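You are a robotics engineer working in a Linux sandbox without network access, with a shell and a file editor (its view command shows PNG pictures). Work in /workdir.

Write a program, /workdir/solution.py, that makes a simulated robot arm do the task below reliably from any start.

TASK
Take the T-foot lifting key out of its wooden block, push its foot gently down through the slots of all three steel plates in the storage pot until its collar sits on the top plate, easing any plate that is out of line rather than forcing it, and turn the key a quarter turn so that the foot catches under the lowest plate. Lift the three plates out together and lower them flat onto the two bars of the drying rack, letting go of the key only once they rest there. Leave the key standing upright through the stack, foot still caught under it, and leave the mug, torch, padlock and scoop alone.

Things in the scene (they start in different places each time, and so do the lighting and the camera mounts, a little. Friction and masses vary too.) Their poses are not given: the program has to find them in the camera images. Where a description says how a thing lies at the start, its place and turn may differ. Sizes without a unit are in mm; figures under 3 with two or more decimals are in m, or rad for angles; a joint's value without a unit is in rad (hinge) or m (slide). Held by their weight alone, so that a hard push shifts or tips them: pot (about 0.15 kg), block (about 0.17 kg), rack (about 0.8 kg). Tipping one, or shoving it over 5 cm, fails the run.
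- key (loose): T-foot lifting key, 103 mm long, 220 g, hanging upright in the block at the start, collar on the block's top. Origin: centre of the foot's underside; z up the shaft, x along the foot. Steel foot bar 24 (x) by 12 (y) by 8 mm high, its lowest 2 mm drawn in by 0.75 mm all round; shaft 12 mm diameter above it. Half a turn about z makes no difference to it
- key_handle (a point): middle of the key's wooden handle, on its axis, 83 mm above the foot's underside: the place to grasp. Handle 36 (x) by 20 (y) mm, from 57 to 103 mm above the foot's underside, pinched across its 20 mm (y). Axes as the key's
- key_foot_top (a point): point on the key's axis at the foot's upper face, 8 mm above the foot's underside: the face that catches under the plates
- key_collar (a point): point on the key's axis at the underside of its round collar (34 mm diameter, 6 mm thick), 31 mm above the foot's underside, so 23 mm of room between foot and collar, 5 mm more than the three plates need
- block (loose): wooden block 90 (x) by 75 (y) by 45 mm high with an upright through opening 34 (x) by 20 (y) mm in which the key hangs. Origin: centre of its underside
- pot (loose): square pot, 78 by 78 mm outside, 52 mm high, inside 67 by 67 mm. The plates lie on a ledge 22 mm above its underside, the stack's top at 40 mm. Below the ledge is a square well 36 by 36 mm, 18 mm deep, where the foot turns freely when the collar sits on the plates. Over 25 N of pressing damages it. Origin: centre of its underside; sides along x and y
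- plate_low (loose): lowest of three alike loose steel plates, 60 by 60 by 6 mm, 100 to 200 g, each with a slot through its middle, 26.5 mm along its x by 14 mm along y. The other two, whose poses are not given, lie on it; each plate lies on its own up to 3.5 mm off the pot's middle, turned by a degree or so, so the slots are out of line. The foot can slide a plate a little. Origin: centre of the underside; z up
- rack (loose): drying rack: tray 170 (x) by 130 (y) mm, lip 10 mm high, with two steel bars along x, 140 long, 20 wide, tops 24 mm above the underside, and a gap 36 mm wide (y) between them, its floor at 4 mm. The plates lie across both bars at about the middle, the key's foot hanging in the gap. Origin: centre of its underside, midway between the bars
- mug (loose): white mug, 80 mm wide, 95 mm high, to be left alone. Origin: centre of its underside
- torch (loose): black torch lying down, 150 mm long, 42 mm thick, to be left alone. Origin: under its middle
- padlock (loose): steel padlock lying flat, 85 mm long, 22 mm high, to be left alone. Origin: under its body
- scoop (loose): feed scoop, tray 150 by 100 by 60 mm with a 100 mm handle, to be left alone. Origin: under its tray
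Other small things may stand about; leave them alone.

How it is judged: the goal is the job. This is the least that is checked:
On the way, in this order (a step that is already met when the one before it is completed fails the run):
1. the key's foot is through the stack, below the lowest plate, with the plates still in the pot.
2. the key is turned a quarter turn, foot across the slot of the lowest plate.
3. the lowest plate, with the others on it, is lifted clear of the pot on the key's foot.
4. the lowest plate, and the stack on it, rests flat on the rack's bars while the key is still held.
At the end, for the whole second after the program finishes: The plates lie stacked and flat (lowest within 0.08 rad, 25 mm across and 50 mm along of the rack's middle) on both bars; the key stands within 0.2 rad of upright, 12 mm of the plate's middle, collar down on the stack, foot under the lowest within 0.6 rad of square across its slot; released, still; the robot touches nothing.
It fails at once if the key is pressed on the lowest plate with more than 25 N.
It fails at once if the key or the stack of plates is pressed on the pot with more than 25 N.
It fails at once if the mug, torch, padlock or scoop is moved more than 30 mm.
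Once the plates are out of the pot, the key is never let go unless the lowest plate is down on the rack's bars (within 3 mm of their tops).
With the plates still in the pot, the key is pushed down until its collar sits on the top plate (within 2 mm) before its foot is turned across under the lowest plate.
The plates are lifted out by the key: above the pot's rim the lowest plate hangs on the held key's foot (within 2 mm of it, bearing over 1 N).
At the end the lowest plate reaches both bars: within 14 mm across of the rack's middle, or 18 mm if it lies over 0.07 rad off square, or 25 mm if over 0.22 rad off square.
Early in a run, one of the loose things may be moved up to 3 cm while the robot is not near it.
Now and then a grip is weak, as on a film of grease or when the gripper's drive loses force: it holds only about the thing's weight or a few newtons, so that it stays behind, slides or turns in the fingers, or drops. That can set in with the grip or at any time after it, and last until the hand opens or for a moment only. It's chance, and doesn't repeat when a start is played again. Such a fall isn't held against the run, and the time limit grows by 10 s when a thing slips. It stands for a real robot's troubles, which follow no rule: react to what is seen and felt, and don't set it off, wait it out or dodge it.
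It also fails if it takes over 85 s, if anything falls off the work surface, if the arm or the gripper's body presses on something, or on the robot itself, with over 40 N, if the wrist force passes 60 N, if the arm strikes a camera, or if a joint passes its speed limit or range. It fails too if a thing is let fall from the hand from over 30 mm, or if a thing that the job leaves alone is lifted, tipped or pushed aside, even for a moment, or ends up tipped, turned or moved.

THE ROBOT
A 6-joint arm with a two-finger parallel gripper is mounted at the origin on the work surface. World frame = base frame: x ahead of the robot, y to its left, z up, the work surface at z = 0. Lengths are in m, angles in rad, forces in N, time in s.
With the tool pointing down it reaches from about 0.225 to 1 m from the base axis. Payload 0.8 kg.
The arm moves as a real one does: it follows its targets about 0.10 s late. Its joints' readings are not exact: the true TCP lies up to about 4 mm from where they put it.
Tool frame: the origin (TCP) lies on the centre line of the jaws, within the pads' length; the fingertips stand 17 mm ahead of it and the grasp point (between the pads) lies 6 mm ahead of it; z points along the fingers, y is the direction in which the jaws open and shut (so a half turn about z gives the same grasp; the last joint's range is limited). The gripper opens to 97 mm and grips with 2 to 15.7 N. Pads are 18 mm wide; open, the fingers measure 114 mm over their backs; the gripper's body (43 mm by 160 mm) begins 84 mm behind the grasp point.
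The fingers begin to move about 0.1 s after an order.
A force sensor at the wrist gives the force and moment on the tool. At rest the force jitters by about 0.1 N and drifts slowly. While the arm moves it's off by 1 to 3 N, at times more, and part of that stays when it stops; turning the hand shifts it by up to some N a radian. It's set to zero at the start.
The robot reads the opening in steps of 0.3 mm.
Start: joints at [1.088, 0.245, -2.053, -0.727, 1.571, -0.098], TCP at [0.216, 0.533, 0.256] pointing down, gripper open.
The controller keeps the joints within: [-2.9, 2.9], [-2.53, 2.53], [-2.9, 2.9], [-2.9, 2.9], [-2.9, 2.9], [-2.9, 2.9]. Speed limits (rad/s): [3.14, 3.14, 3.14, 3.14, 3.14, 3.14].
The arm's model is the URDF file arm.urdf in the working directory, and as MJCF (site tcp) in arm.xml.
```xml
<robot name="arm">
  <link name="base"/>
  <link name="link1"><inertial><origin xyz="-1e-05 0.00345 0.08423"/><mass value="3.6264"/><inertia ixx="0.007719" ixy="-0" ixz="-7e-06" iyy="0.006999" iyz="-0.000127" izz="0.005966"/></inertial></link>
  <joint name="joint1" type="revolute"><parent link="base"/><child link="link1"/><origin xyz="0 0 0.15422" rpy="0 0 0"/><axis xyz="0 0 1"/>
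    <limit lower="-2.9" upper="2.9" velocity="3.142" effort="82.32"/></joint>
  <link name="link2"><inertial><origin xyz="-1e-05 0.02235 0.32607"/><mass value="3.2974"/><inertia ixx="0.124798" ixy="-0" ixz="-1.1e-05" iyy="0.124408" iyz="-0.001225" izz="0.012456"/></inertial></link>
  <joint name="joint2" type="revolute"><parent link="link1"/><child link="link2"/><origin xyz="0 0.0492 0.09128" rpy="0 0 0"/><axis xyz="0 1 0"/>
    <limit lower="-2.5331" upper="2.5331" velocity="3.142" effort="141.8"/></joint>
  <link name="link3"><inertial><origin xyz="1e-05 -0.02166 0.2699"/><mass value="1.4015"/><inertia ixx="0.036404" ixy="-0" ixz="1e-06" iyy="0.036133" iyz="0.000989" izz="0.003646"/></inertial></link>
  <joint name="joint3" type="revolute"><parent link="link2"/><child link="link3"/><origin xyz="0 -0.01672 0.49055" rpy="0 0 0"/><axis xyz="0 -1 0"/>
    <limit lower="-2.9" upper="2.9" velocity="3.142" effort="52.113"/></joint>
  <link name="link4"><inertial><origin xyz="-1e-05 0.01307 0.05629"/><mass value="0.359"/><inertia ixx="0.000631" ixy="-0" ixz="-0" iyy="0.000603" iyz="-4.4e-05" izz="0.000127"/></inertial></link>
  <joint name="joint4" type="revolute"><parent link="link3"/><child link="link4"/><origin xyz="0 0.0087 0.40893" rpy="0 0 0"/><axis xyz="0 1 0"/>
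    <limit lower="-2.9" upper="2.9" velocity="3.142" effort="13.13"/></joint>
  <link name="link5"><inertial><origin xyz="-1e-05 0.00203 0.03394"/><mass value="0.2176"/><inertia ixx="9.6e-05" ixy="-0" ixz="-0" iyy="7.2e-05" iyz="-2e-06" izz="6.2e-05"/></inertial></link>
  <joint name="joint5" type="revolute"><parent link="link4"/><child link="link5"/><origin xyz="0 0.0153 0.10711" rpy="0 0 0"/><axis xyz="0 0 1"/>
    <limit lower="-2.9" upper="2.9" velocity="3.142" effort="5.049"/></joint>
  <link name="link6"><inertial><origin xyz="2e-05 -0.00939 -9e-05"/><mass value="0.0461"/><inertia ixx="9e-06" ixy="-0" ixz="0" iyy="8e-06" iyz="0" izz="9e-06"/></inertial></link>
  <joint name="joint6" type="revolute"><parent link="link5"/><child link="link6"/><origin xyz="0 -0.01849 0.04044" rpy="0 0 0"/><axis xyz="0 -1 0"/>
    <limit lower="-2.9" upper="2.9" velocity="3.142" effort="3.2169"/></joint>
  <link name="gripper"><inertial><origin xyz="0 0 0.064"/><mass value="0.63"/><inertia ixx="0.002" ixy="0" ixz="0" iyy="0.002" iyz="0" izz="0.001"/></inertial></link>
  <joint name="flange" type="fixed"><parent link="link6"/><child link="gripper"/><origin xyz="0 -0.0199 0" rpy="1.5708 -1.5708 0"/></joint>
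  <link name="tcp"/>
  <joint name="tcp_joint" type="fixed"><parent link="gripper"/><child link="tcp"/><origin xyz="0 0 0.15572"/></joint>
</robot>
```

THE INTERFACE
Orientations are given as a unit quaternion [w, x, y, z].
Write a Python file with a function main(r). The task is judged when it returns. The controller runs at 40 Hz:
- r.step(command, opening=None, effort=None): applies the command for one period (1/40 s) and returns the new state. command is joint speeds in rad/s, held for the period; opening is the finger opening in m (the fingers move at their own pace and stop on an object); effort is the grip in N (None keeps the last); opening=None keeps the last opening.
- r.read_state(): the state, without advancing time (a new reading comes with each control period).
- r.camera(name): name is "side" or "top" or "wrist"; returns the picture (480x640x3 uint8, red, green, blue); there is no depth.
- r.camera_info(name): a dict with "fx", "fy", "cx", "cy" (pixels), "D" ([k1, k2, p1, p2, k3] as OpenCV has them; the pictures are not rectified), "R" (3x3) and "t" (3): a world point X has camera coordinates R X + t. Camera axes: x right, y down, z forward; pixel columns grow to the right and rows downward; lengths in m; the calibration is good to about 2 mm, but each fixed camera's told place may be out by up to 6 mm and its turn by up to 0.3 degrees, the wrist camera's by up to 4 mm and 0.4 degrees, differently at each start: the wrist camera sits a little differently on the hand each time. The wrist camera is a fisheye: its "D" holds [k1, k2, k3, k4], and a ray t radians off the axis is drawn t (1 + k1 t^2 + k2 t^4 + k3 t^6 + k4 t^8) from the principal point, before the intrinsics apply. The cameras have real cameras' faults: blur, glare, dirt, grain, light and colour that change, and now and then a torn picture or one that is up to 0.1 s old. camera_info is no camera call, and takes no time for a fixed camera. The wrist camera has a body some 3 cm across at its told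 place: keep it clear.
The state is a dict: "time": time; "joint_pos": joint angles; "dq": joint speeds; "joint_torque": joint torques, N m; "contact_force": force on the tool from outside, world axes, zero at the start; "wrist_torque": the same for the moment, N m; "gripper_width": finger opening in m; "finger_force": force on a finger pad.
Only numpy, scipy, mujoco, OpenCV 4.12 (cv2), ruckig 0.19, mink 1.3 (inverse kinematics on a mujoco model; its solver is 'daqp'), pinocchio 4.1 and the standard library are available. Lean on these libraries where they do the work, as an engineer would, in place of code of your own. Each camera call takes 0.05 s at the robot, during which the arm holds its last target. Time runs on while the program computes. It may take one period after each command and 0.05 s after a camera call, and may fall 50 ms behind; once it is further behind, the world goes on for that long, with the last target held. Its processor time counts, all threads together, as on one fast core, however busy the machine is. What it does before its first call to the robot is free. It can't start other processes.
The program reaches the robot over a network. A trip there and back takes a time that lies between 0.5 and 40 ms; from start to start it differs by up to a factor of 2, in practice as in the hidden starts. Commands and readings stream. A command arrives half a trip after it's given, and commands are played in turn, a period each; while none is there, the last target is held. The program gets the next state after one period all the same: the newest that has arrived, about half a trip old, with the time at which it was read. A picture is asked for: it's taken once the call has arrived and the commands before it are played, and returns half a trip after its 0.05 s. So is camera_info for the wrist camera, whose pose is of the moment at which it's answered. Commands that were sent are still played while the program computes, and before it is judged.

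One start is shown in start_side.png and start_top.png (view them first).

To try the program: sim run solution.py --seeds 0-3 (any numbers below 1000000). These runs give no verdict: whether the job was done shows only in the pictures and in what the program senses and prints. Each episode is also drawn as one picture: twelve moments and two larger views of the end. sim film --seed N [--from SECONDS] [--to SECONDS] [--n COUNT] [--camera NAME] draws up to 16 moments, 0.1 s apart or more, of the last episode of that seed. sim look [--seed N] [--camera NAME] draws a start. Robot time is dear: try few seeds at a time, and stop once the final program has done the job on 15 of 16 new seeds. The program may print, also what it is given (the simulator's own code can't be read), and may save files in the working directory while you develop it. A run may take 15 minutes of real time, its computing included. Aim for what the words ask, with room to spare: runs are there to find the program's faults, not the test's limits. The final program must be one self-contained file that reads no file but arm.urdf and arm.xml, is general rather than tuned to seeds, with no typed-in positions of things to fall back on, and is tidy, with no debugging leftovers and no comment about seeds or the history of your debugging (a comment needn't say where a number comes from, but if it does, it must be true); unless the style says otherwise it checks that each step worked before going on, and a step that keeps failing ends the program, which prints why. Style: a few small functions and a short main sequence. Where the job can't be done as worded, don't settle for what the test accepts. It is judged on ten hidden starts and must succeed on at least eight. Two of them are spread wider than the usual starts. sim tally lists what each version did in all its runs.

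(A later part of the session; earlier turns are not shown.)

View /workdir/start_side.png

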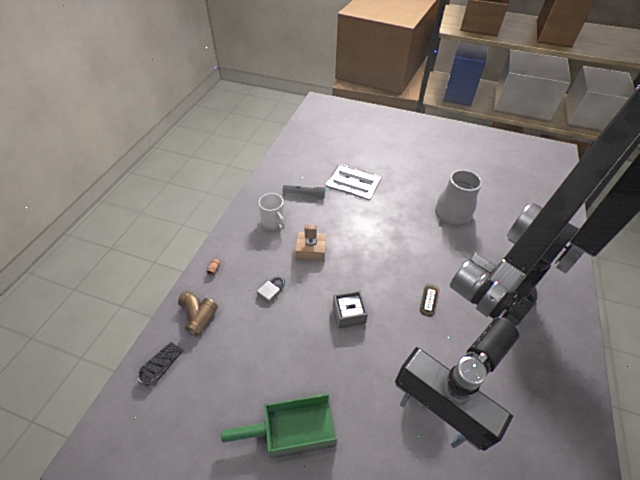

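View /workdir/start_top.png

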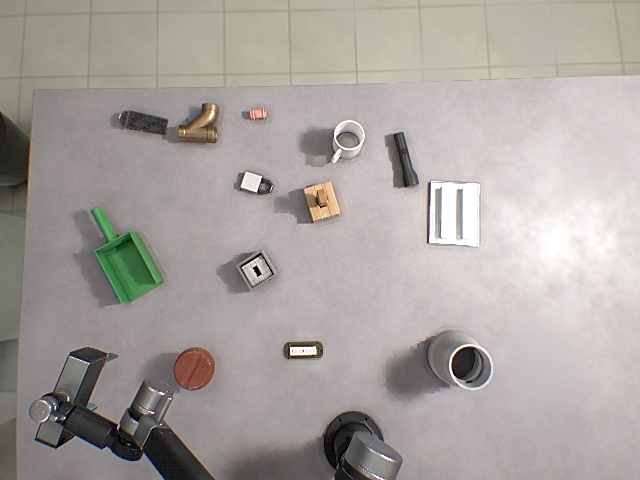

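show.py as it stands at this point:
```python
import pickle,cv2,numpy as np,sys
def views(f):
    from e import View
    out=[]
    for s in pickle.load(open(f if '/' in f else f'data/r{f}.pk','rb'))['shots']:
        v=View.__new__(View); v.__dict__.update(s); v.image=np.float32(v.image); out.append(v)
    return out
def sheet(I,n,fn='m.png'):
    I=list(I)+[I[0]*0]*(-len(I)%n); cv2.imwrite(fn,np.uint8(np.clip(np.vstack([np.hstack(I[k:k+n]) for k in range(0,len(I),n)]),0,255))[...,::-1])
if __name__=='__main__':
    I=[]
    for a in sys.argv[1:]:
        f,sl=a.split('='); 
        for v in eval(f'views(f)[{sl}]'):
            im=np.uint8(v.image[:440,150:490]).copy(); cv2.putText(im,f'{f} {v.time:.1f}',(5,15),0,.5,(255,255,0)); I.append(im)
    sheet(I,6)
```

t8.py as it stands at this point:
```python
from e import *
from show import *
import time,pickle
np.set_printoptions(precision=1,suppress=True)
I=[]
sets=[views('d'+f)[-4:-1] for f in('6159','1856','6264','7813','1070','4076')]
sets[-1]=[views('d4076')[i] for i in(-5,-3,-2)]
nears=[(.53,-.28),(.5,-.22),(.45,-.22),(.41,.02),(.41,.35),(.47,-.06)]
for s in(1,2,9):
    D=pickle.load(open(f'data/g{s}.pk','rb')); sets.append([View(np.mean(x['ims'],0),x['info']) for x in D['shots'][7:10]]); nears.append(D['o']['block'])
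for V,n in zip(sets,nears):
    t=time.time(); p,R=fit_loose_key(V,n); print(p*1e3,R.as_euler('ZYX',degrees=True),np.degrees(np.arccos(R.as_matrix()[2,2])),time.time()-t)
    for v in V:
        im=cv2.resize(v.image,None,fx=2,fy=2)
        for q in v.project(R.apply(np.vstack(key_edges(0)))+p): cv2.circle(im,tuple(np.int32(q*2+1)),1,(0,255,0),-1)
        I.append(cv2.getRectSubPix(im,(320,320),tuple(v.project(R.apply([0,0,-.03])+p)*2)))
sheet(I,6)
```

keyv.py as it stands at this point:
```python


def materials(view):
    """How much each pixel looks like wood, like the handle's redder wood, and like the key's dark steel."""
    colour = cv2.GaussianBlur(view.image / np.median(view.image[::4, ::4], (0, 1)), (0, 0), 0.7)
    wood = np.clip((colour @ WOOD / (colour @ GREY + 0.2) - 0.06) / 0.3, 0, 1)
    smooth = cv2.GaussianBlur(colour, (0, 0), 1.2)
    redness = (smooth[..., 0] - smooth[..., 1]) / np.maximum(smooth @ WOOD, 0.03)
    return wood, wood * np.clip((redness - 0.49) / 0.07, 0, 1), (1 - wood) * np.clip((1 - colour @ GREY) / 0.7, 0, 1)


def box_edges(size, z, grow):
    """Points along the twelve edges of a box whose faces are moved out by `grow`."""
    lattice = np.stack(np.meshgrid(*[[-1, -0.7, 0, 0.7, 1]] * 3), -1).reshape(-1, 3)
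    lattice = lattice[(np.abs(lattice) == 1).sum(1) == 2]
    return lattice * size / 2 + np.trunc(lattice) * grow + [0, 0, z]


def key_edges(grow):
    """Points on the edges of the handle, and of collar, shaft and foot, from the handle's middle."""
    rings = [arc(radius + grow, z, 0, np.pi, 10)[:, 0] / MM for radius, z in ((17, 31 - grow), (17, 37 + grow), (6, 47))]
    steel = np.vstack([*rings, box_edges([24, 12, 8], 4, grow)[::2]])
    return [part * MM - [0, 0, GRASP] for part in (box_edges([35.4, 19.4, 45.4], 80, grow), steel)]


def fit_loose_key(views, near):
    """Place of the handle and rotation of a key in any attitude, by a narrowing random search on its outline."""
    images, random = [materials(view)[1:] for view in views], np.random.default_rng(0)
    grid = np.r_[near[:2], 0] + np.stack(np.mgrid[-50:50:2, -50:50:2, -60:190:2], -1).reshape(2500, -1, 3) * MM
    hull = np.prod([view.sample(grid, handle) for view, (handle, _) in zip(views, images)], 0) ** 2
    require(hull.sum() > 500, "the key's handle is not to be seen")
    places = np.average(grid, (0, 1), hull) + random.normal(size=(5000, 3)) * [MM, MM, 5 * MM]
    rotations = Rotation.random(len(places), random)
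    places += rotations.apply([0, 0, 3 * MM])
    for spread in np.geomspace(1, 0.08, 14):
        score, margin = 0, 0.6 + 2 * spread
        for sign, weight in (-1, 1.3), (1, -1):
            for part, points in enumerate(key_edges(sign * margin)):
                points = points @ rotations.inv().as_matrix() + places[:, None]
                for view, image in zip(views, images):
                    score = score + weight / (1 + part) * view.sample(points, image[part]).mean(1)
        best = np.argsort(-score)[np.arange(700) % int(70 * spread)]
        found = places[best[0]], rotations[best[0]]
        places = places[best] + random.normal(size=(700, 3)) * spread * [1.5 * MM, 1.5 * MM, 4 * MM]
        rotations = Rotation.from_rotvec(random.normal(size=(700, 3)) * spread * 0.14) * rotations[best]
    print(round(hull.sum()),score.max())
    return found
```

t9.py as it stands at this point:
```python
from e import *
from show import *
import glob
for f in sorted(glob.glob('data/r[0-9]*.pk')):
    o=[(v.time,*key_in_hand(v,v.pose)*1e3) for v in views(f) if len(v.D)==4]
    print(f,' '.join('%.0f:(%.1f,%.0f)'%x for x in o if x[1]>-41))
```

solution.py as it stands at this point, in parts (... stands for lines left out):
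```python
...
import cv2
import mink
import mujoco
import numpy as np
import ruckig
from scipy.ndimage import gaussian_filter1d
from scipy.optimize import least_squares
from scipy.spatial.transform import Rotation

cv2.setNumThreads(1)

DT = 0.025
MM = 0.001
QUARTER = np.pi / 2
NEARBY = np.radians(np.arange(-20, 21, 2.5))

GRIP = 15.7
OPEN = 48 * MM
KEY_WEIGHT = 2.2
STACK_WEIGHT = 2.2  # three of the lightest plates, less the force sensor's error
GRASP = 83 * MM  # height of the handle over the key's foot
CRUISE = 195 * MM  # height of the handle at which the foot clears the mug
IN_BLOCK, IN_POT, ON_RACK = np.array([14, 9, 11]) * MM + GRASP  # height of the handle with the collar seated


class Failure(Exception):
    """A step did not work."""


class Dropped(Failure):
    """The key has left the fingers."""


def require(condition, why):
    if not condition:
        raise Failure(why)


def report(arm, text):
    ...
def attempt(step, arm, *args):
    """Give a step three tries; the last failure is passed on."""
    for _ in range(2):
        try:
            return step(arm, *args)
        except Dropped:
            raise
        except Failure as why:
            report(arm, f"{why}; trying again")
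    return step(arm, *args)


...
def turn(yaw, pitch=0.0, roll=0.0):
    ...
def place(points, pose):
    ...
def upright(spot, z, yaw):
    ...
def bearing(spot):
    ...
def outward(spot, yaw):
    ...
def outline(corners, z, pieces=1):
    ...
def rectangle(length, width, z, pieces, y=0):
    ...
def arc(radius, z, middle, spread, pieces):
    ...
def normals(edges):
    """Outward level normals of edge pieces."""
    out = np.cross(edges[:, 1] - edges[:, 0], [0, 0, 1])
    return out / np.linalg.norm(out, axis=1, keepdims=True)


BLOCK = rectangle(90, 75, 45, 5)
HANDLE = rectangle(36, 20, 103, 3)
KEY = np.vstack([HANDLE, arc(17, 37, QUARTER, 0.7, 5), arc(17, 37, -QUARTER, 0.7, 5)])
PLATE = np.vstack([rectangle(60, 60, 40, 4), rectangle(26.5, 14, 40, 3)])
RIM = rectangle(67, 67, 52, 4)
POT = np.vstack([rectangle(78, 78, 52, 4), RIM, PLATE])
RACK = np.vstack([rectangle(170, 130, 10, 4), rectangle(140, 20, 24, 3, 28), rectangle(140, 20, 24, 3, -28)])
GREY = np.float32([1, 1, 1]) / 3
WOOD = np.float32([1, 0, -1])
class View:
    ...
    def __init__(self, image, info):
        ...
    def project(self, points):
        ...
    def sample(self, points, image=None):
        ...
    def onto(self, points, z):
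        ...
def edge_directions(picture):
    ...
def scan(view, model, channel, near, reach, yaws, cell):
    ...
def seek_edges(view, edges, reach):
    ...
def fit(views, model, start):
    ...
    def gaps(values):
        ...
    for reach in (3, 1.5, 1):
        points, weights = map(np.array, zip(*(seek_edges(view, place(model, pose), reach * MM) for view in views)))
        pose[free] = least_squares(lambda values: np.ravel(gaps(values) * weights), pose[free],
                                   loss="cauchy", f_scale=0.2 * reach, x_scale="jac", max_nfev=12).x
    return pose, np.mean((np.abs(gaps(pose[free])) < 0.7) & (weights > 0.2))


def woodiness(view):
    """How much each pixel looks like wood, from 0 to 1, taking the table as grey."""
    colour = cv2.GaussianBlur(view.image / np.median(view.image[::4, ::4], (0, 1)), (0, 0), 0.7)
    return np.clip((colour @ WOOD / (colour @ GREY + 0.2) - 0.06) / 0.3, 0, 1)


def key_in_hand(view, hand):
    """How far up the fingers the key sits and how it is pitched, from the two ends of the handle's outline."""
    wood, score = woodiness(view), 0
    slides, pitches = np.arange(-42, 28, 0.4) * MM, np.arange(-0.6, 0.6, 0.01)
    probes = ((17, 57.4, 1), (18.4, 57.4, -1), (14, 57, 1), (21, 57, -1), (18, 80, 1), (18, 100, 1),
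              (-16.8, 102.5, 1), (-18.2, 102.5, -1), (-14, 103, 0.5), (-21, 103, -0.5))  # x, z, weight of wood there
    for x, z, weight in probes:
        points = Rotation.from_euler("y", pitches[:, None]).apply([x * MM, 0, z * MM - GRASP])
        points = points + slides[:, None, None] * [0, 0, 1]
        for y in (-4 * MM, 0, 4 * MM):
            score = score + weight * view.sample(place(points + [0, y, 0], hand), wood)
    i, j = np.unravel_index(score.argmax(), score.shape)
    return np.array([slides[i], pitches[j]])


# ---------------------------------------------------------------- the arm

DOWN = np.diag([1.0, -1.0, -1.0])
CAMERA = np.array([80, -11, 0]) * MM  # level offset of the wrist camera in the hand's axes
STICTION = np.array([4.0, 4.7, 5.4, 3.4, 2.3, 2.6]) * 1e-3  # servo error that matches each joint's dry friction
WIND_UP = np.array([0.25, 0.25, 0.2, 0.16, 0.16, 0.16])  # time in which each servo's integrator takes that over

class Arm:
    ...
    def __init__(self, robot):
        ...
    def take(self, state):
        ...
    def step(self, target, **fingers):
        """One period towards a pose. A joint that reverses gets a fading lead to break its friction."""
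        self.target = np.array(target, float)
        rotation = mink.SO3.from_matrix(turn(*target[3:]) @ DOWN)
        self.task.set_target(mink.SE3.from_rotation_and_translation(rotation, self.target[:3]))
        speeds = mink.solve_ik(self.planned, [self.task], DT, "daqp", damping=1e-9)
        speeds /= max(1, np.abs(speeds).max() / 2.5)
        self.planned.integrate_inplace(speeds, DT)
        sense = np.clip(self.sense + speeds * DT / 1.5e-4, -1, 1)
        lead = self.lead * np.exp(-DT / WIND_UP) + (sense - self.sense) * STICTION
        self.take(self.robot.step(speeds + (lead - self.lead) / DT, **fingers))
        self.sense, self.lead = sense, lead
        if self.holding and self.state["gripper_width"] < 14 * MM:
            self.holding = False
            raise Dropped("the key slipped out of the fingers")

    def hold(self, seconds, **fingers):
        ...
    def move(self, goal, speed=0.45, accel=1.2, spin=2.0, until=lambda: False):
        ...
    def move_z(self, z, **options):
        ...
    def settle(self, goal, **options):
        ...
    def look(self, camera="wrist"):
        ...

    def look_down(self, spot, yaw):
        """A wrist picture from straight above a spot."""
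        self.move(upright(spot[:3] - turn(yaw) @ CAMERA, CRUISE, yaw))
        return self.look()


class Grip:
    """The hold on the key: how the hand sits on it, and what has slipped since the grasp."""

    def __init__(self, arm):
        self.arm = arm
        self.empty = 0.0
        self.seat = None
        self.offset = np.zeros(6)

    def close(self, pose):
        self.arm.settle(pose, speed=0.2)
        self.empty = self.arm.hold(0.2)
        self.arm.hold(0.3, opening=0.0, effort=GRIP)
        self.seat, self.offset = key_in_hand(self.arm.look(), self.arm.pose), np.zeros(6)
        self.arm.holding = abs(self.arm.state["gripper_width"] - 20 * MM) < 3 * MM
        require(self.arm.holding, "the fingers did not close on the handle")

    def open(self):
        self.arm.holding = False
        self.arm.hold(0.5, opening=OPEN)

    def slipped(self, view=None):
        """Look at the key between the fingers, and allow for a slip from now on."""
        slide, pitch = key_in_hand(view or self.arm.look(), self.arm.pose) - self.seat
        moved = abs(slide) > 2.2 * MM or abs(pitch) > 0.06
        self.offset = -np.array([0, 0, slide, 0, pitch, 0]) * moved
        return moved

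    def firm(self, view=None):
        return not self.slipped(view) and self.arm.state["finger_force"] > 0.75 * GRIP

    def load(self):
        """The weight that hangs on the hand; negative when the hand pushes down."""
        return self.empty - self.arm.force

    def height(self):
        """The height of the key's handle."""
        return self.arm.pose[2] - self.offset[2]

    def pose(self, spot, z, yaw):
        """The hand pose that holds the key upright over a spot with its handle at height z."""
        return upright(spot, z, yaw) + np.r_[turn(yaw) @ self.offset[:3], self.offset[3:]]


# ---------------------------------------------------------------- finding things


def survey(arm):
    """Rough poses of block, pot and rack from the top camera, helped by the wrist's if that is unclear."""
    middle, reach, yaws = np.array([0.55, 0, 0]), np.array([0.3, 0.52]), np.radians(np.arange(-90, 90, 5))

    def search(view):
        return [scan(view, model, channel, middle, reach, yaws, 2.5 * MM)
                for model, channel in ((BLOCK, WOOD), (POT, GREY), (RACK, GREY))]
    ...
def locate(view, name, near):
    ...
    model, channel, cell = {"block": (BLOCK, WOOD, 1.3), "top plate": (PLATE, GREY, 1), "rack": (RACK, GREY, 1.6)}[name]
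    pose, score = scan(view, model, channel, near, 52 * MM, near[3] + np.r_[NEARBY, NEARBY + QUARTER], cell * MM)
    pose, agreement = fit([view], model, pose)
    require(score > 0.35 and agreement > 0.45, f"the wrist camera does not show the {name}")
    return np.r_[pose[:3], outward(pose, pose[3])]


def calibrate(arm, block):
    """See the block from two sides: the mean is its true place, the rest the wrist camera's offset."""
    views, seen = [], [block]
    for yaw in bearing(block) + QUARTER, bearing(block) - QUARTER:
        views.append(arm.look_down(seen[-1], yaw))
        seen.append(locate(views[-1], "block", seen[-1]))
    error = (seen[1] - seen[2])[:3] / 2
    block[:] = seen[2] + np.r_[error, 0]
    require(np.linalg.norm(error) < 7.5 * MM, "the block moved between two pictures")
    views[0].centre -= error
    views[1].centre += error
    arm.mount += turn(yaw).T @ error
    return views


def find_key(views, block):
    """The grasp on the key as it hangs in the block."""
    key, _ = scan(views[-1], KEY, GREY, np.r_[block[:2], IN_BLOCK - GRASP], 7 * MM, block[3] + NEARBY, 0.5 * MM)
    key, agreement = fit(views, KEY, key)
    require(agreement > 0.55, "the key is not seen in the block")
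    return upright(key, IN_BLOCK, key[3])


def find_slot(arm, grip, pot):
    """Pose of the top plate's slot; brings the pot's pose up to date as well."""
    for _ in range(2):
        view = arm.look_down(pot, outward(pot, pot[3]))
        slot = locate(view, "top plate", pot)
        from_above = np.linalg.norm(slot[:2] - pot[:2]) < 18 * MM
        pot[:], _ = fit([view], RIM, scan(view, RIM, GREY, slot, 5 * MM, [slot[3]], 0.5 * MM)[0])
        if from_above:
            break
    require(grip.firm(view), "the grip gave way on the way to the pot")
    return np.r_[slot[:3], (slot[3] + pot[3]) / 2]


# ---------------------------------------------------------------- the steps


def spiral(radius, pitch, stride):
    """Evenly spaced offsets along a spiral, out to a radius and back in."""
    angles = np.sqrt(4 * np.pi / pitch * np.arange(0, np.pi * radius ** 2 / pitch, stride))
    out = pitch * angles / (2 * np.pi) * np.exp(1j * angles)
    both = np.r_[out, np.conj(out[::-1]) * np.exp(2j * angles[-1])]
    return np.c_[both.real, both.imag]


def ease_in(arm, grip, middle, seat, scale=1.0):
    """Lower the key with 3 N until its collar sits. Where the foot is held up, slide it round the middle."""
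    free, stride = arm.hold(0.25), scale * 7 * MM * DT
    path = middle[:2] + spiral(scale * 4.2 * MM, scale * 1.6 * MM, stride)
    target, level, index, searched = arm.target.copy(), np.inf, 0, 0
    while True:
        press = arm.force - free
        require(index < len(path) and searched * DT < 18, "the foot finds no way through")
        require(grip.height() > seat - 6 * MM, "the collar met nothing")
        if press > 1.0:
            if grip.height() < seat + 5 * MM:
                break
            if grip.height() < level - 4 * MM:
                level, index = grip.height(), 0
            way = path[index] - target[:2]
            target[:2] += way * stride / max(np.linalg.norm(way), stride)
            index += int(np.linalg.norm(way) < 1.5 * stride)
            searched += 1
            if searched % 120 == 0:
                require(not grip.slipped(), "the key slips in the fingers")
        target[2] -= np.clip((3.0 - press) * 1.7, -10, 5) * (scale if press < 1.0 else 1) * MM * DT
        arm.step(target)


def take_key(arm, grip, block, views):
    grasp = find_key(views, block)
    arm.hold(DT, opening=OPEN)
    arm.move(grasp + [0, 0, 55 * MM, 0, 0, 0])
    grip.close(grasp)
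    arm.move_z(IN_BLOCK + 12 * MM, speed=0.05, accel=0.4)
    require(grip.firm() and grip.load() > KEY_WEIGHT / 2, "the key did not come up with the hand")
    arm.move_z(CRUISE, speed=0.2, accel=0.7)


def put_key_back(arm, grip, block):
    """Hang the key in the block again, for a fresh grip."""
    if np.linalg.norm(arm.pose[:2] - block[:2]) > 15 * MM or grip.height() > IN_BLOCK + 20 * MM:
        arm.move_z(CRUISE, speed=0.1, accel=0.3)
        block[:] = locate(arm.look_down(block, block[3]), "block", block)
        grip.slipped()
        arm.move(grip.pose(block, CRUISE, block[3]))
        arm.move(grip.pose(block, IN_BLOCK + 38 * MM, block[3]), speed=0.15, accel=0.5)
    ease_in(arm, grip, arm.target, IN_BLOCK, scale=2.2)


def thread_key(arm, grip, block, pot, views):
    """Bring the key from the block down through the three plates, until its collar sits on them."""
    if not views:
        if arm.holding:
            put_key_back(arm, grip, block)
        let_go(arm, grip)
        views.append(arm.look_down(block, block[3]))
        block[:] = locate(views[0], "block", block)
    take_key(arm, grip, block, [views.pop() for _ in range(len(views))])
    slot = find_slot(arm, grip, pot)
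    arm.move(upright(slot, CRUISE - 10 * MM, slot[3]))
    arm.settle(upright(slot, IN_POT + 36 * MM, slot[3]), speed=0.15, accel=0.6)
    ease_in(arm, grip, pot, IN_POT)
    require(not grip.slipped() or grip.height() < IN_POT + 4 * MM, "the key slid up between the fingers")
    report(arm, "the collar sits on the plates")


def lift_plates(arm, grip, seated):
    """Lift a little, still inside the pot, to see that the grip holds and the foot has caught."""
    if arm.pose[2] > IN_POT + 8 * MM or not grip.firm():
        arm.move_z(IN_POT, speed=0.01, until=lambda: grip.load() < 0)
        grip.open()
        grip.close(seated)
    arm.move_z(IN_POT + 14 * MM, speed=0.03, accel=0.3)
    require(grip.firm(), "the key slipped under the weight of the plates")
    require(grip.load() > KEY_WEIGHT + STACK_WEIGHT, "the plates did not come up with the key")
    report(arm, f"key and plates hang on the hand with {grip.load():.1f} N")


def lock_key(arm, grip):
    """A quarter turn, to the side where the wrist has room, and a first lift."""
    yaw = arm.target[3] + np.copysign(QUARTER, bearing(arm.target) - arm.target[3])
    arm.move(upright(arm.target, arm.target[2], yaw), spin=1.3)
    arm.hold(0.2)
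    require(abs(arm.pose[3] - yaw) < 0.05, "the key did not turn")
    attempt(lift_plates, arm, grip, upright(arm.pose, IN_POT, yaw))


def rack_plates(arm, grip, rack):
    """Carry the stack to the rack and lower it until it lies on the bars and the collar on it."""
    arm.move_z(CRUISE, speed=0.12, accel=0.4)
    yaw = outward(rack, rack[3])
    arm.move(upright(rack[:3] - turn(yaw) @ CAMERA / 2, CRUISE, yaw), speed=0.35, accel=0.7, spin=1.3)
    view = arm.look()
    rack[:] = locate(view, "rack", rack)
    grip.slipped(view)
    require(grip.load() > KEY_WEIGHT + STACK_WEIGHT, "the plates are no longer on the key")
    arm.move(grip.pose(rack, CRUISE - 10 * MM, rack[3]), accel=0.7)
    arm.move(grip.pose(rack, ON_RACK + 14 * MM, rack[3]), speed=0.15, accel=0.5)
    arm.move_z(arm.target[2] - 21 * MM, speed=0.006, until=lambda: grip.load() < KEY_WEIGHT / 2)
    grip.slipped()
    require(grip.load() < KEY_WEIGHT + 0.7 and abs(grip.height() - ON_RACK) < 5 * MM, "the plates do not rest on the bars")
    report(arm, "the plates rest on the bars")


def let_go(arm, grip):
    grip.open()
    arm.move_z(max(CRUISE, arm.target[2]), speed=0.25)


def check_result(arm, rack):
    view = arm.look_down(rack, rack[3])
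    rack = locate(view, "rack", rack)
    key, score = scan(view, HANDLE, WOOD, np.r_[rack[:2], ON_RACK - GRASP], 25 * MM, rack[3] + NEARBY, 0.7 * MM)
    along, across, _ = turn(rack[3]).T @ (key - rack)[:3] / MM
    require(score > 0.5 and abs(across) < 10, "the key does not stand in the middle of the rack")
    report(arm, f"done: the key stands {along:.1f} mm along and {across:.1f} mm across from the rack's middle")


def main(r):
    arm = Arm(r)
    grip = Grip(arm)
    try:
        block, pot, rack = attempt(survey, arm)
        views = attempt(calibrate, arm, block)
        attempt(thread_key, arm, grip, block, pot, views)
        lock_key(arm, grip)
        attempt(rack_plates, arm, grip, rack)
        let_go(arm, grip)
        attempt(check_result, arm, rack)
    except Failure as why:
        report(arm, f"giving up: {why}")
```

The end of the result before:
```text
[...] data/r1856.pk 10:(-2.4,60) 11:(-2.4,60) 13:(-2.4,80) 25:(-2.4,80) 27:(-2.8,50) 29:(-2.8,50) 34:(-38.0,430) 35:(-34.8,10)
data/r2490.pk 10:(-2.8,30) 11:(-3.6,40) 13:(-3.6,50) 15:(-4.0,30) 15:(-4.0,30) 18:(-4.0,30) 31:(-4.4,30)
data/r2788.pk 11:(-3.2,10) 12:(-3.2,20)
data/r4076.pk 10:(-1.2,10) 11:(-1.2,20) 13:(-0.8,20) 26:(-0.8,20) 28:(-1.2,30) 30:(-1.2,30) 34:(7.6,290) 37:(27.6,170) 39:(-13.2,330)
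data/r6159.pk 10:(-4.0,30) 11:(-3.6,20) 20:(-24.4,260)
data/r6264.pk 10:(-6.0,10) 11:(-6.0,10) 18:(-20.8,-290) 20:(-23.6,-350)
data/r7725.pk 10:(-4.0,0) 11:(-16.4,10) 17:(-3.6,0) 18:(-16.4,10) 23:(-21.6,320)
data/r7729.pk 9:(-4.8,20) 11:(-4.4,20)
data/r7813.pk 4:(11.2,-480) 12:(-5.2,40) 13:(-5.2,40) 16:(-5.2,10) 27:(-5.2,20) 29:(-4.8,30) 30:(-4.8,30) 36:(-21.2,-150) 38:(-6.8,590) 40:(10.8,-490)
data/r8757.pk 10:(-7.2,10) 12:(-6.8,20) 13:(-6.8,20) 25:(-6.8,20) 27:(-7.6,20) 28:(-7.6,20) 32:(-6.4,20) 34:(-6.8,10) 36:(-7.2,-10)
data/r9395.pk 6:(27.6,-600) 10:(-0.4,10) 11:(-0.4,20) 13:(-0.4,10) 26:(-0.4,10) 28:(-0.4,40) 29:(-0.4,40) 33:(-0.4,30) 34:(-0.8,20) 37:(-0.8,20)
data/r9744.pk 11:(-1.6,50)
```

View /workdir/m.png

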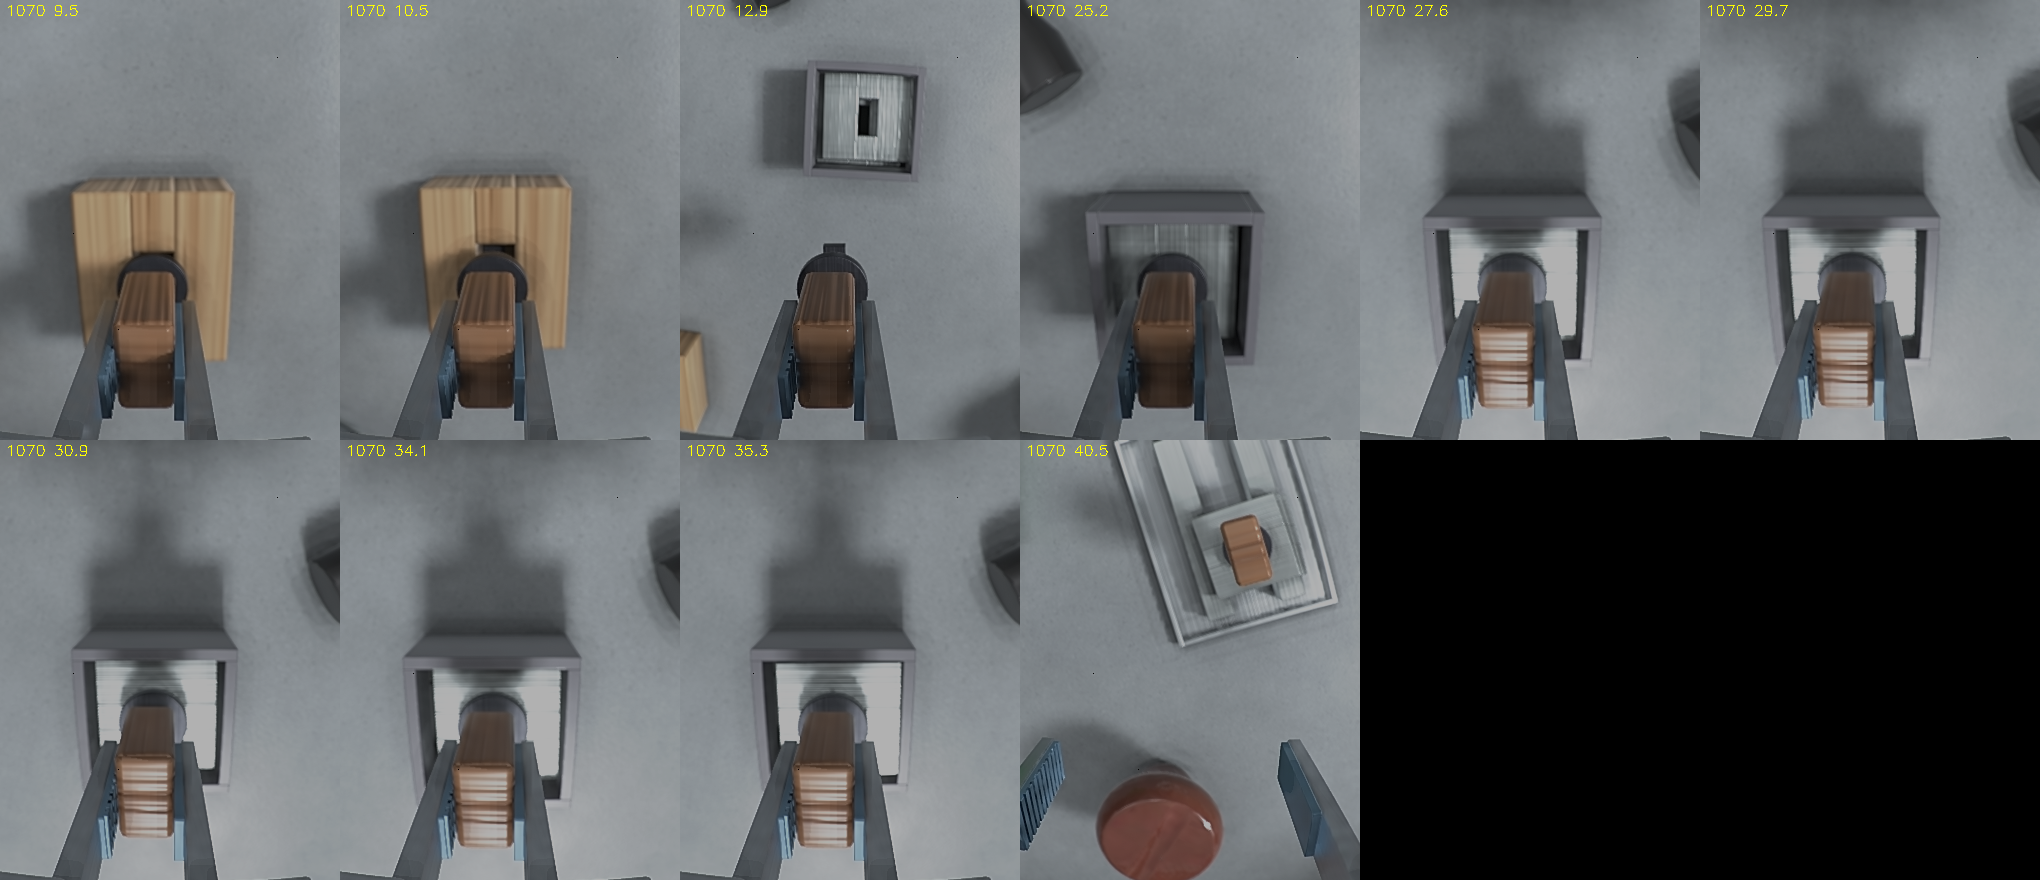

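```bash
cd /workdir; cat > ed.py <<'E'
s=open('solution.py').read()
def cut(a,b,new):
    global s
    i=s.index(a); j=s.index(b,i+1); s=s[:i]+new+s[j:]
def rep(a,b):
    global s
    assert a in s,a
    s=s.replace(a,b)
def save(): open('solution.py','w').write(s)
E
cat > ed1.py <<'E'
from ed import *
k=open('keyv.py').read().lstrip('\n').replace("    print(round(hull.sum()),score.max())\n","")
k=k.replace("""        best = np.argsort(-score)""","""        score += 60 * np.minimum(points[..., 2].min(1) + margin * MM, 0)  # the steel cannot be under the table
        best = np.argsort(-score)""")
k=k.replace("def box_edges",'''def key_in_hand(view, hand):
    """How far up the fingers the key sits, from the handle's lower front edge; a pivot shifts that edge too."""
    slides = np.arange(-45, 28, 0.25) * MM
    x, z, weights = np.array([[17, 18.4, 14, 21, 18, 18], [57.4, 57.4, 57, 57, 75, 90], [1, -1, 1, -1, 1, 1]])
    probes = np.array([np.c_[x, np.full(6, y), z] for y in (-6, -3, 0, 3, 6)]).reshape(-1, 3) * MM
    wood = view.sample(place(probes + (slides - GRASP)[:, None, None] * UP, hand), materials(view)[0])
    return slides[gaussian_filter1d(wood @ np.tile(weights, 5), 3).argmax()]


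def box_edges''')
cut('def woodiness','# ---------------------------------------------------------------- the arm',k+'\n\n')
rep("QUARTER = np.pi / 2\n","QUARTER = np.pi / 2\nUP = np.array([0, 0, 1.0])\n")
rep("edges[:, 0], [0, 0, 1])","edges[:, 0], UP)")
cut('class Dropped','def require','')
rep('raise Dropped(','raise Failure(')
rep('''        except Dropped:
            raise
''','')
rep('three tries; the last failure is passed on."""\n    for _ in range(2):','four tries; the last failure is passed on."""\n    for _ in range(3):')
rep("OPEN = 48 * MM","OPEN = 52 * MM")
cut('class Grip','    def firm','''class Grip:
    """The hold on the key: how the hand sits on it, and what has slipped since the grasp."""

    def __init__(self, arm):
        self.arm = arm
        self.empty = 0.0  # force reading without the key
        self.start = 0.0  # how far up the fingers the key sat at the grasp
        self.offset = np.zeros(6)  # pose of the hand against the upright key

    def close(self, pose, offset=np.zeros(6)):
        self.arm.settle(pose, speed=0.2)
        self.empty = self.arm.hold(0.2)
        self.arm.hold(0.35, opening=0.0, effort=GRIP)
        self.start, self.offset = key_in_hand(self.arm.look(), self.arm.pose), offset.copy()
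        self.arm.holding = abs(self.arm.state["gripper_width"] / MM - (36 if offset[3] else 20)) < 3
        require(self.arm.holding, "the fingers did not close on the handle")

    def open(self):
        self.arm.holding = False
        if self.arm.state["gripper_width"] < OPEN - 3 * MM:
            self.arm.hold(0.5, opening=OPEN)

    def slipped(self, view=None):
        """Look at the key between the fingers, and allow for a slip from now on. A slanted grip cannot be judged."""
        if self.offset[3:].any():
            return False
        slide = key_in_hand(view or self.arm.look(), self.arm.pose) - self.start
        self.offset[2] = -slide if abs(slide) > 2.6 * MM else 0.0
        return self.offset[2] != 0.0

''')
cut('    def pose(self','# ---------------------------------------------------------------- finding','''    def pose(self, spot, z, yaw):
        """The hand pose that holds the key upright over a spot. A slanted hand leans away from the robot."""
        yaw, pitch = outward(spot, yaw + self.offset[3]) - bearing(spot), self.offset[4]
        if pitch < -0.5:
            yaw = np.clip(yaw - np.copysign(np.pi, yaw), -2.85, 2.85)
        yaw += bearing(spot)
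        return upright(spot, z, yaw) + np.r_[turn(yaw) @ self.offset[:3], 0, pitch, 0]


''')
rep('''# ---------------------------------------------------------------- the steps
''','''def find_fallen_key(arm):
    """Look for the handle's colour near where it was lost, then fit the key from three sides."""
    spot, cell = arm.pose[:3], 2 * MM
    view = arm.look_down(spot, bearing(spot))
    grid = np.r_[spot[:2], 0] + np.stack(np.mgrid[-110:60, -110:110, 25:26], -1)[:, :, 0] * cell
    patches = cv2.blur(view.sample(grid, materials(view)[1]), (11, 11))
    require(patches.max() > 0.4, "the fallen key is not to be seen")
    spot = grid.reshape(-1, 3)[np.argmax(patches - 2 * np.linalg.norm(grid[..., :2] - spot[:2], axis=2))]
    views = []
    for side in -QUARTER, 0, QUARTER:
        arm.move(upright(spot, CRUISE, bearing(spot) + side))
        views.append(arm.look())
    return fit_loose_key(views, spot)


def plan_grasp(handle, rotation):
    """Hand pose on a fallen key, and the grip's offset: along the key if it stands, slanted if it lies."""
    up = rotation.inv().apply(UP)
    twist = QUARTER if abs(up[1]) > max(abs(up[0]), 0.6) else 0.0
    spot = np.r_[handle[:2], max(handle[2], 24 * MM)]
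    plans = []
    for flip in 0, np.pi:
        frame = rotation * Rotation.from_euler("z", twist + flip)
        lean = np.arctan2(*frame.inv().apply(UP)[[0, 2]])
        slant = lean - np.clip(lean, -0.6, 0.6)
        angles = (frame * Rotation.from_euler("y", slant)).as_euler("ZYX") * [1, 1, slant == 0]
        plans.append((np.r_[spot, angles], np.r_[frame.inv().apply(spot - handle), twist, slant, 0]))
    require(abs(slant) < 1.25, "the key lies with its foot too high to be set upright")
    return max(plans, key=lambda plan: np.cos(plan[0][3] - bearing(spot)))


# ---------------------------------------------------------------- the steps
''')
cut('def ease_in','def check_result','''def ease_in(arm, grip, middle, seat, scale=1.0):
    """Lower the key with 3 N until its collar sits. Where the foot is held up, slide it round the middle."""
    free, stride = arm.hold(0.25), scale * 7 * MM * DT
    path = middle[:2] + spiral(scale * 4.2 * MM, scale * 1.6 * MM, stride)
    target, level, index, searched = arm.target.copy(), np.inf, 0, 0
    for _ in range(round(30 / DT)):
        press, above = arm.force - free, grip.height() - seat
        if above < -6 * MM or (above < 5 * MM and press > 2.2):
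            grip.slipped()
            require(grip.height() > seat - 6 * MM, "the collar met nothing")
            if press > 2.2 and grip.height() < seat + 5 * MM:
                return
        elif above > 5 * MM and press > 1.0:
            if above < level - 4 * MM:
                level, index = above, 0
            way = path[index] - target[:2]
            target[:2] += way * stride / max(np.linalg.norm(way), stride)
            index += int(np.linalg.norm(way) < 1.5 * stride)
            require(index < len(path), "the foot finds no way through")
            searched += 1
            if searched % 120 == 0 and grip.slipped():
                require(grip.height() < seat + 5 * MM, "the key slips in the fingers")
        target[2] -= np.clip((3.0 - press) * 1.7, -10, 5) * (scale if press < 1.0 else 1) * MM * DT
        arm.step(target)
    raise Failure("the collar does not come down")


def lift_off(arm, grip, seated, weight):
    """Lift a little, to see that the grip holds and the weight is there. A doubtful grip is taken afresh."""
    if not (arm.holding and arm.pose[2] < seated[2] + 8 * MM and grip.firm()):
        if arm.holding and grip.load() > 1:
            arm.move_z(seated[2], speed=0.008, until=lambda: grip.load() < 1)
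        grip.open()
        grip.close(seated)
    arm.move_z(seated[2] + 14 * MM, speed=0.03, accel=0.3)
    require(grip.firm(), "the grip gave way at the lift")
    require(grip.load() > weight - 0.9, "too little weight hangs on the hand")


def let_go(arm, grip):
    grip.open()
    arm.move_z(CRUISE, speed=0.25)
    arm.move(upright(arm.target, CRUISE, arm.target[3]))


def pick_up(arm, grip):
    """Take the key again after a fall."""
    let_go(arm, grip)
    handle, rotation = find_fallen_key(arm)
    grasp, offset = plan_grasp(handle, rotation)
    before = grasp + np.r_[turn(*grasp[3:]) @ UP * 60 * MM, 0, 0, 0]
    arm.move(np.r_[before[:2], CRUISE, before[3:]])
    arm.move(before, speed=0.2)
    free = arm.hold(0.3)
    require(not arm.move(grasp, speed=0.022, until=lambda: arm.force > free + 3), "the way to the handle is barred")
    grip.close(grasp, offset)
    arm.move(grasp + np.r_[(rotation.apply(UP) + UP) * 15 * MM, 0, 0, 0], speed=0.04, accel=0.3)
    require(grip.load() > 1, "the fallen key did not come up")
    report(arm, "picked the key up again")


def put_key_back(arm, grip, block):
    """Hang the key in the block again, for a fresh grip."""
    arm.move_z(CRUISE + max(grip.offset[2], 0), speed=0.1, accel=0.3)
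    over = grip.pose(block, CRUISE, block[3])
    arm.move(over * [1, 1, 1, 1, 0, 0], accel=0.7)
    arm.move(over, spin=1.2)
    grip.slipped()
    arm.settle(grip.pose(block, IN_BLOCK + 39 * MM, block[3]), speed=0.15, accel=0.5)
    ease_in(arm, grip, arm.target, IN_BLOCK, scale=2.4)
    grip.open()


def thread_key(arm, grip, block, pot):
    """Bring the key from the block down through the three plates, until its collar sits on them."""
    if grip.key_out:
        if not arm.holding:
            pick_up(arm, grip)
        put_key_back(arm, grip, block)
        grip.key_out = False
    let_go(arm, grip)
    grasp = find_key(arm, block)
    arm.hold(DT, opening=OPEN)
    arm.move(grasp + [0, 0, 55 * MM, 0, 0, 0])
    attempt(lift_off, arm, grip, grasp, KEY_WEIGHT)
    grip.key_out = True
    arm.move_z(CRUISE, speed=0.2, accel=0.7)
    slot = find_slot(arm, grip, pot)
    arm.move(upright(slot, CRUISE - 10 * MM, slot[3]))
    arm.settle(upright(slot, IN_POT + 36 * MM, slot[3]), speed=0.15, accel=0.6)
    ease_in(arm, grip, pot, IN_POT)
    report(arm, "the collar sits on the plates")


def lock_key(arm, grip):
    """A quarter turn, to the side where the wrist has room, and a first lift inside the pot."""
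    yaw = arm.target[3] + np.copysign(QUARTER, bearing(arm.target) - arm.target[3])
    arm.move(upright(arm.target, arm.target[2], yaw), spin=1.3)
    arm.hold(0.2)
    require(abs(arm.pose[3] - yaw) < 0.05 and arm.state["gripper_width"] < 23 * MM, "the key did not turn")
    attempt(lift_off, arm, grip, upright(arm.pose, IN_POT, yaw), LEAST_LOAD)
    report(arm, f"key and plates hang on the hand with {grip.load():.1f} N")


def rack_plates(arm, grip, rack):
    """Carry the stack to the rack and lower it until it lies on the bars and the collar on it."""
    if not arm.holding:
        pick_up(arm, grip)
    arm.move_z(CRUISE, speed=0.12, accel=0.4)
    yaw = outward(rack, rack[3])
    arm.move(upright(rack[:3] - turn(yaw) @ CAMERA / 2, CRUISE, yaw), speed=0.35, accel=0.7, spin=1.3)
    view = arm.look()
    rack[:] = locate(view, "rack", rack)
    grip.slipped(view)
    require(grip.load() > LEAST_LOAD - 0.9, "the plates are no longer on the key")
    arm.move(grip.pose(rack, CRUISE - 10 * MM, rack[3]), accel=0.7, spin=1.3)
    arm.move(grip.pose(rack, ON_RACK + 14 * MM, rack[3]), speed=0.15, accel=0.5)
    arm.move_z(arm.target[2] - 22 * MM, speed=0.006, until=lambda: grip.load() < KEY_WEIGHT / 2)
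    grip.slipped()
    down = grip.load() < KEY_WEIGHT + 0.7 and abs(grip.height() - ON_RACK) < 6 * MM
    require(down, "the plates do not rest on the bars")
    report(arm, "the plates rest on the bars")


''')
rep("    ease_in(arm, grip, arm.target, IN_BLOCK, scale=2.4)\n    grip.open()\n","    ease_in(arm, grip, arm.target, IN_BLOCK, scale=2.4)\n")
rep("        self.empty = 0.0  #","        self.key_out = False  # whether the key has left the block\n        self.empty = 0.0  #")
cut('def calibrate','def find_slot','''def find_key(arm, block):
    """The grasp on the key in the block. The difference of two opposite views is the wrist camera's offset."""
    views, seen = [], [block]
    for yaw in bearing(block) + QUARTER, bearing(block) - QUARTER:
        views.append(arm.look_down(seen[-1], yaw))
        seen.append(locate(views[-1], "block", seen[-1]))
    error = (seen[1] - seen[2])[:3] / 2
    block[:] = seen[2] + np.r_[error, 0]
    require(np.linalg.norm(error) < 8 * MM, "the block moved between two pictures")
    views[0].centre -= error
    views[1].centre += error
    arm.mount += turn(yaw).T @ error
    key, _ = scan(views[1], KEY, GREY, np.r_[block[:2], IN_BLOCK - GRASP], 7 * MM, block[3] + NEARBY, 0.5 * MM)
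    key, agreement = fit(views, KEY, key)
    require(agreement > 0.5, "the key is not seen in the block")
    return upright(key, IN_BLOCK, key[3])


''')
rep("""        views = attempt(calibrate, arm, block)
        attempt(thread_key, arm, grip, block, pot, views)""","        attempt(thread_key, arm, grip, block, pot)")
rep("""    arm.move_z(CRUISE, speed=0.25)
    arm.move(upright(arm.target, CRUISE, arm.target[3]))""","""    arm.move_z(max(CRUISE, arm.target[2]), speed=0.25)
    arm.move(upright(arm.target, *arm.target[2:4]))""")
save()
E
python3 ed1.py; cp solution.py e.py; cat > t9.py <<'E'
from e import *
from show import *
import glob,pickle
for f in sorted(glob.glob('data/r[0-9]*.pk')):
    L=pickle.load(open(f,'rb'))['log']; w=lambda t:np.interp(t,[l['time'] for l in L],[l['gripper_width'] for l in L])
    print(f,' '.join('%.0f:%.1f'%(v.time,key_in_hand(v,v.pose)*1e3) for v in views(f) if len(v.D)==4 and abs(w(v.time)-.02)<.002))
E
python3 t9.py; python3 t8.py | head -3
cat > t10.py <<'E'
# kinematic check of the slanted pick-up and put-back for every lying direction
from e import *
class R:
    q=np.array([1.088,.245,-2.053,-.727,1.571,-.098]); vmax=0
    def read_state(s): return dict(joint_pos=s.q,contact_force=np.zeros(3),gripper_width=.02,time=0)
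    def step(s,v,**k): s.q=s.q+v*DT; s.vmax=max(s.vmax,abs(v).max()); s.qm=np.maximum(s.qm,abs(s.q)); return s.read_state()
np.set_printoptions(precision=2,suppress=True,linewidth=170)
for flat in(1,0):
  for a in np.arange(0,6.2,.785):
    for by in(-.8,.05):
      r=R(); r.qm=np.zeros(6); A=Arm(r); G=Grip(A); rot=Rotation.from_euler('ZYZ',[a,1.68 if flat else 1.56,flat*QUARTER])
      g,G.offset=plan_grasp(np.r_[.5,-.15,.012],rot); A.move(upright(g,CRUISE,1.2)); A.move(np.r_[g[:2],CRUISE,g[3:]]); A.move(g); A.hold(.1)
      e1=np.abs(A.pose-g).max(); z4=A.planned.data.xpos[4][2]; K=turn(*A.pose[3:]).T@rot.as_matrix(); h=turn(*A.pose[3:]).T@(np.r_[.5,-.15,.012]-A.pose[:3])
      b=np.r_[.55,0,0,by]; A.move_z(CRUISE); o=G.pose(b,CRUISE,by); A.move(o*[1,1,1,1,0,0]); A.move(o,spin=1.2); A.move(G.pose(b,IN_BLOCK,by)); A.hold(.1); H=turn(*A.pose[3:])
      print(flat,round(a,1),by,'err',round(e1,3),'j4z',round(z4,2),round(A.planned.data.xpos[4][2],2),'key',Rotation.from_matrix(H@K).as_euler('ZYX'),(A.pose[:3]+H@h)*1e3,'cam z',round((A.pose[:3]+H@[.08,-.011,.135])[2],2),round(r.vmax,1),r.qm[3:])
E
python3 t10.py
```

```text
data/r1070.pk 10:0.0 11:0.0 13:1.2 25:1.2 28:1.5 30:1.2 31:-4.8 34:1.2 35:1.2
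data/r1856.pk 10:0.2 11:0.5 13:1.5 25:1.5 27:-0.2 29:-0.2
data/r2490.pk 11:-1.8 13:-1.0 15:-2.8 15:-2.8 18:-2.8 31:-2.8
data/r2788.pk 11:-3.0 12:-2.3
data/r4076.pk 10:-0.8 11:-0.2 13:0.2 26:0.0 28:0.2 30:0.0
data/r6159.pk 10:-2.5 11:-2.5
data/r6264.pk 10:-5.5 11:-5.5
data/r7725.pk 10:-3.8 11:-15.8 17:-3.8 18:-16.0
data/r7729.pk 9:-3.8 11:-3.0
data/r7813.pk 12:-3.5 13:-3.5 16:-4.2 27:-4.5 29:-3.3 30:-3.3
data/r8757.pk 10:-6.5 12:-5.8 13:-5.5 25:-5.5 27:-5.2 28:-5.2 32:-5.0 34:-5.5 36:-5.8
data/r9395.pk 10:0.0 11:0.2 13:0.2 26:-0.2 28:1.2 29:1.5 33:0.8 34:0.5 37:0.2
data/r9744.pk 11:0.8
[ 549.4 -321.7   11.9] [30.8 11.2 96.7] 96.52465527109158 0.7724182605743408
[ 501.  -221.8   90.6] [-61.9   0.6   0.4] 0.7071993007906683 0.7600648403167725
[ 431.2 -225.    10.9] [137.6  -9.5 -97.6] 97.46584169067515 0.7102763652801514
1 0.0 -0.8 err 0.0 j4z 0.26 0.31 key [-0.8  0.  -0. ] [549.91   0.01  97.  ] cam z 0.23 2.5 [0.96 1.8  2.79]
1 0.0 0.05 err 0.0 j4z 0.26 0.28 key [-3.09 -0.   -0.  ] [549.9    0.02  97.  ] cam z 0.23 2.3 [0.95 2.48 2.38]
1 0.8 -0.8 err 0.003 j4z 0.23 0.31 key [-0.8  0.   0. ] [550.5   -1.76  95.96] cam z 0.23 2.3 [0.95 1.75 2.79]
1 0.8 0.05 err 0.003 j4z 0.23 0.28 key [-3.09  0.    0.  ] [548.17   0.75  95.96] cam z 0.23 1.8 [0.95 2.48 2.38]
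1 1.6 -0.8 err 0.001 j4z 0.17 0.31 key [-0.8  0.  -0. ] [550.14  -0.29  97.02] cam z 0.09 2.3 [1.73 1.7  1.6 ]
1 1.6 0.05 err 0.001 j4z 0.17 0.28 key [-3.09 -0.   -0.  ] [549.51   0.05  97.02] cam z 0.09 2.3 [1.73 2.48 1.6 ]
1 2.4 -0.8 err 0.0 j4z 0.11 0.31 key [-0.8  0.  -0. ] [549.93  -0.07  97.07] cam z 0.09 2.2 [2.42 1.76 1.6 ]
1 2.4 0.05 err 0.0 j4z 0.11 0.28 key [-3.09 -0.   -0.  ] [549.82   0.06  97.07] cam z 0.09 2.5 [2.42 2.48 1.6 ]
1 3.1 -0.8 err 0.0 j4z 0.11 0.31 key [-0.8  0.  -0. ] [549.83   0.03  97.11] cam z 0.09 2.4 [2.45 1.9  1.6 ]
1 3.1 0.05 err 0.0 j4z 0.11 0.28 key [-3.09 -0.   -0.  ] [549.96   0.06  97.11] cam z 0.09 2.5 [2.45 2.48 1.6 ]
1 3.9 -0.8 err 0.001 j4z 0.17 0.31 key [-0.8  0.  -0. ] [549.48   0.27  97.04] cam z 0.09 1.5 [1.77 2.16 1.6 ]
1 3.9 0.05 err 0.001 j4z 0.17 0.28 key [-3.09 -0.   -0.  ] [550.37   0.17  97.05] cam z 0.09 2.5 [1.77 2.48 1.6 ]
1 4.7 -0.8 err 0.003 j4z 0.24 0.31 key [-0.8 -0.   0. ] [548.14   0.77  95.86] cam z 0.23 2.5 [1.03 2.06 2.79]
1 4.7 0.05 err 0.003 j4z 0.24 0.28 key [-3.09 -0.    0.  ] [551.63   0.84  95.86] cam z 0.23 2.1 [0.95 2.48 2.38]
1 5.5 -0.8 err 0.0 j4z 0.26 0.31 key [-0.8  0.  -0. ] [549.92  -0.01  96.99] cam z 0.23 2.5 [0.98 1.88 2.79]
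1 5.5 0.05 err 0.0 j4z 0.26 0.28 key [-3.09 -0.   -0.  ] [549.87   0.02  97.  ] cam z 0.23 2.2 [0.95 2.48 2.38]
0 0.0 -0.8 err 0.0 j4z 0.26 0.32 key [ 2.34 -0.    0.  ] [549.91   0.02  97.  ] cam z 0.24 2.3 [1.   2.   2.81]
0 0.0 0.05 err 0.0 j4z 0.26 0.33 key [-2.83  0.01 -0.03] [548.28 -31.1   96.88] cam z 0.24 2.4 [1.02 1.84 2.9 ]
0 0.8 -0.8 err 0.003 j4z 0.23 0.32 key [2.34 0.   0.  ] [548.23  -0.67  95.87] cam z 0.24 2.1 [1.05 2.   2.81]
0 0.8 0.05 err 0.003 j4z 0.23 0.33 key [-2.83  0.01 -0.03] [548.15 -32.88  95.69] cam z 0.24 2.3 [0.99 1.79 2.9 ]
0 1.6 -0.8 err 0.001 j4z 0.17 0.32 key [ 2.34 -0.    0.  ] [549.6   -0.21  97.02] cam z 0.11 2.3 [1.73 2.   1.6 ]
0 1.6 0.05 err 0.001 j4z 0.17 0.33 key [-3.09 -0.   -0.  ] [549.88  -0.37  97.02] cam z 0.11 2.3 [1.73 1.7  1.6 ]
0 2.4 -0.8 err 0.0 j4z 0.11 0.32 key [ 2.34 -0.    0.  ] [549.82   0.    97.06] cam z 0.11 2.4 [2.42 2.   1.6 ]
0 2.4 0.05 err 0.0 j4z 0.11 0.33 key [-3.09 -0.   -0.  ] [549.87  -0.06  97.06] cam z 0.11 2.4 [2.42 1.76 1.6 ]
0 3.1 -0.8 err 0.0 j4z 0.11 0.32 key [ 2.34 -0.    0.  ] [549.92   0.1   97.11] cam z 0.11 2.5 [2.45 2.   1.6 ]
0 3.1 0.05 err 0.0 j4z 0.11 0.33 key [-3.09 -0.    0.  ] [549.86   0.07  97.11] cam z 0.11 2.5 [2.45 1.9  1.6 ]
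0 3.9 -0.8 err 0.001 j4z 0.17 0.32 key [ 2.34 -0.    0.  ] [550.16   0.45  97.03] cam z 0.11 2.5 [1.77 2.16 1.6 ]
0 3.9 0.05 err 0.001 j4z 0.17 0.33 key [-3.09 -0.   -0.  ] [549.76   0.49  97.03] cam z 0.11 2.5 [1.77 2.16 1.6 ]
0 4.7 -0.8 err 0.003 j4z 0.24 0.32 key [2.34 0.   0.  ] [550.77   1.68  95.78] cam z 0.24 2.1 [0.96 2.06 2.81]
0 4.7 0.05 err 0.003 j4z 0.24 0.33 key [-2.84  0.01 -0.03] [547.18 -29.55  95.7 ] cam z 0.24 2.5 [1.12 2.07 2.9 ]
0 5.5 -0.8 err 0.0 j4z 0.26 0.32 key [ 2.34 -0.    0.  ] [549.89   0.    97.  ] cam z 0.24 2.2 [0.97 2.   2.81]
0 5.5 0.05 err 0.0 j4z 0.26 0.33 key [-2.83  0.01 -0.03] [548.29 -31.13  96.87] cam z 0.24 2.5 [1.05 1.92 2.9 ]
```

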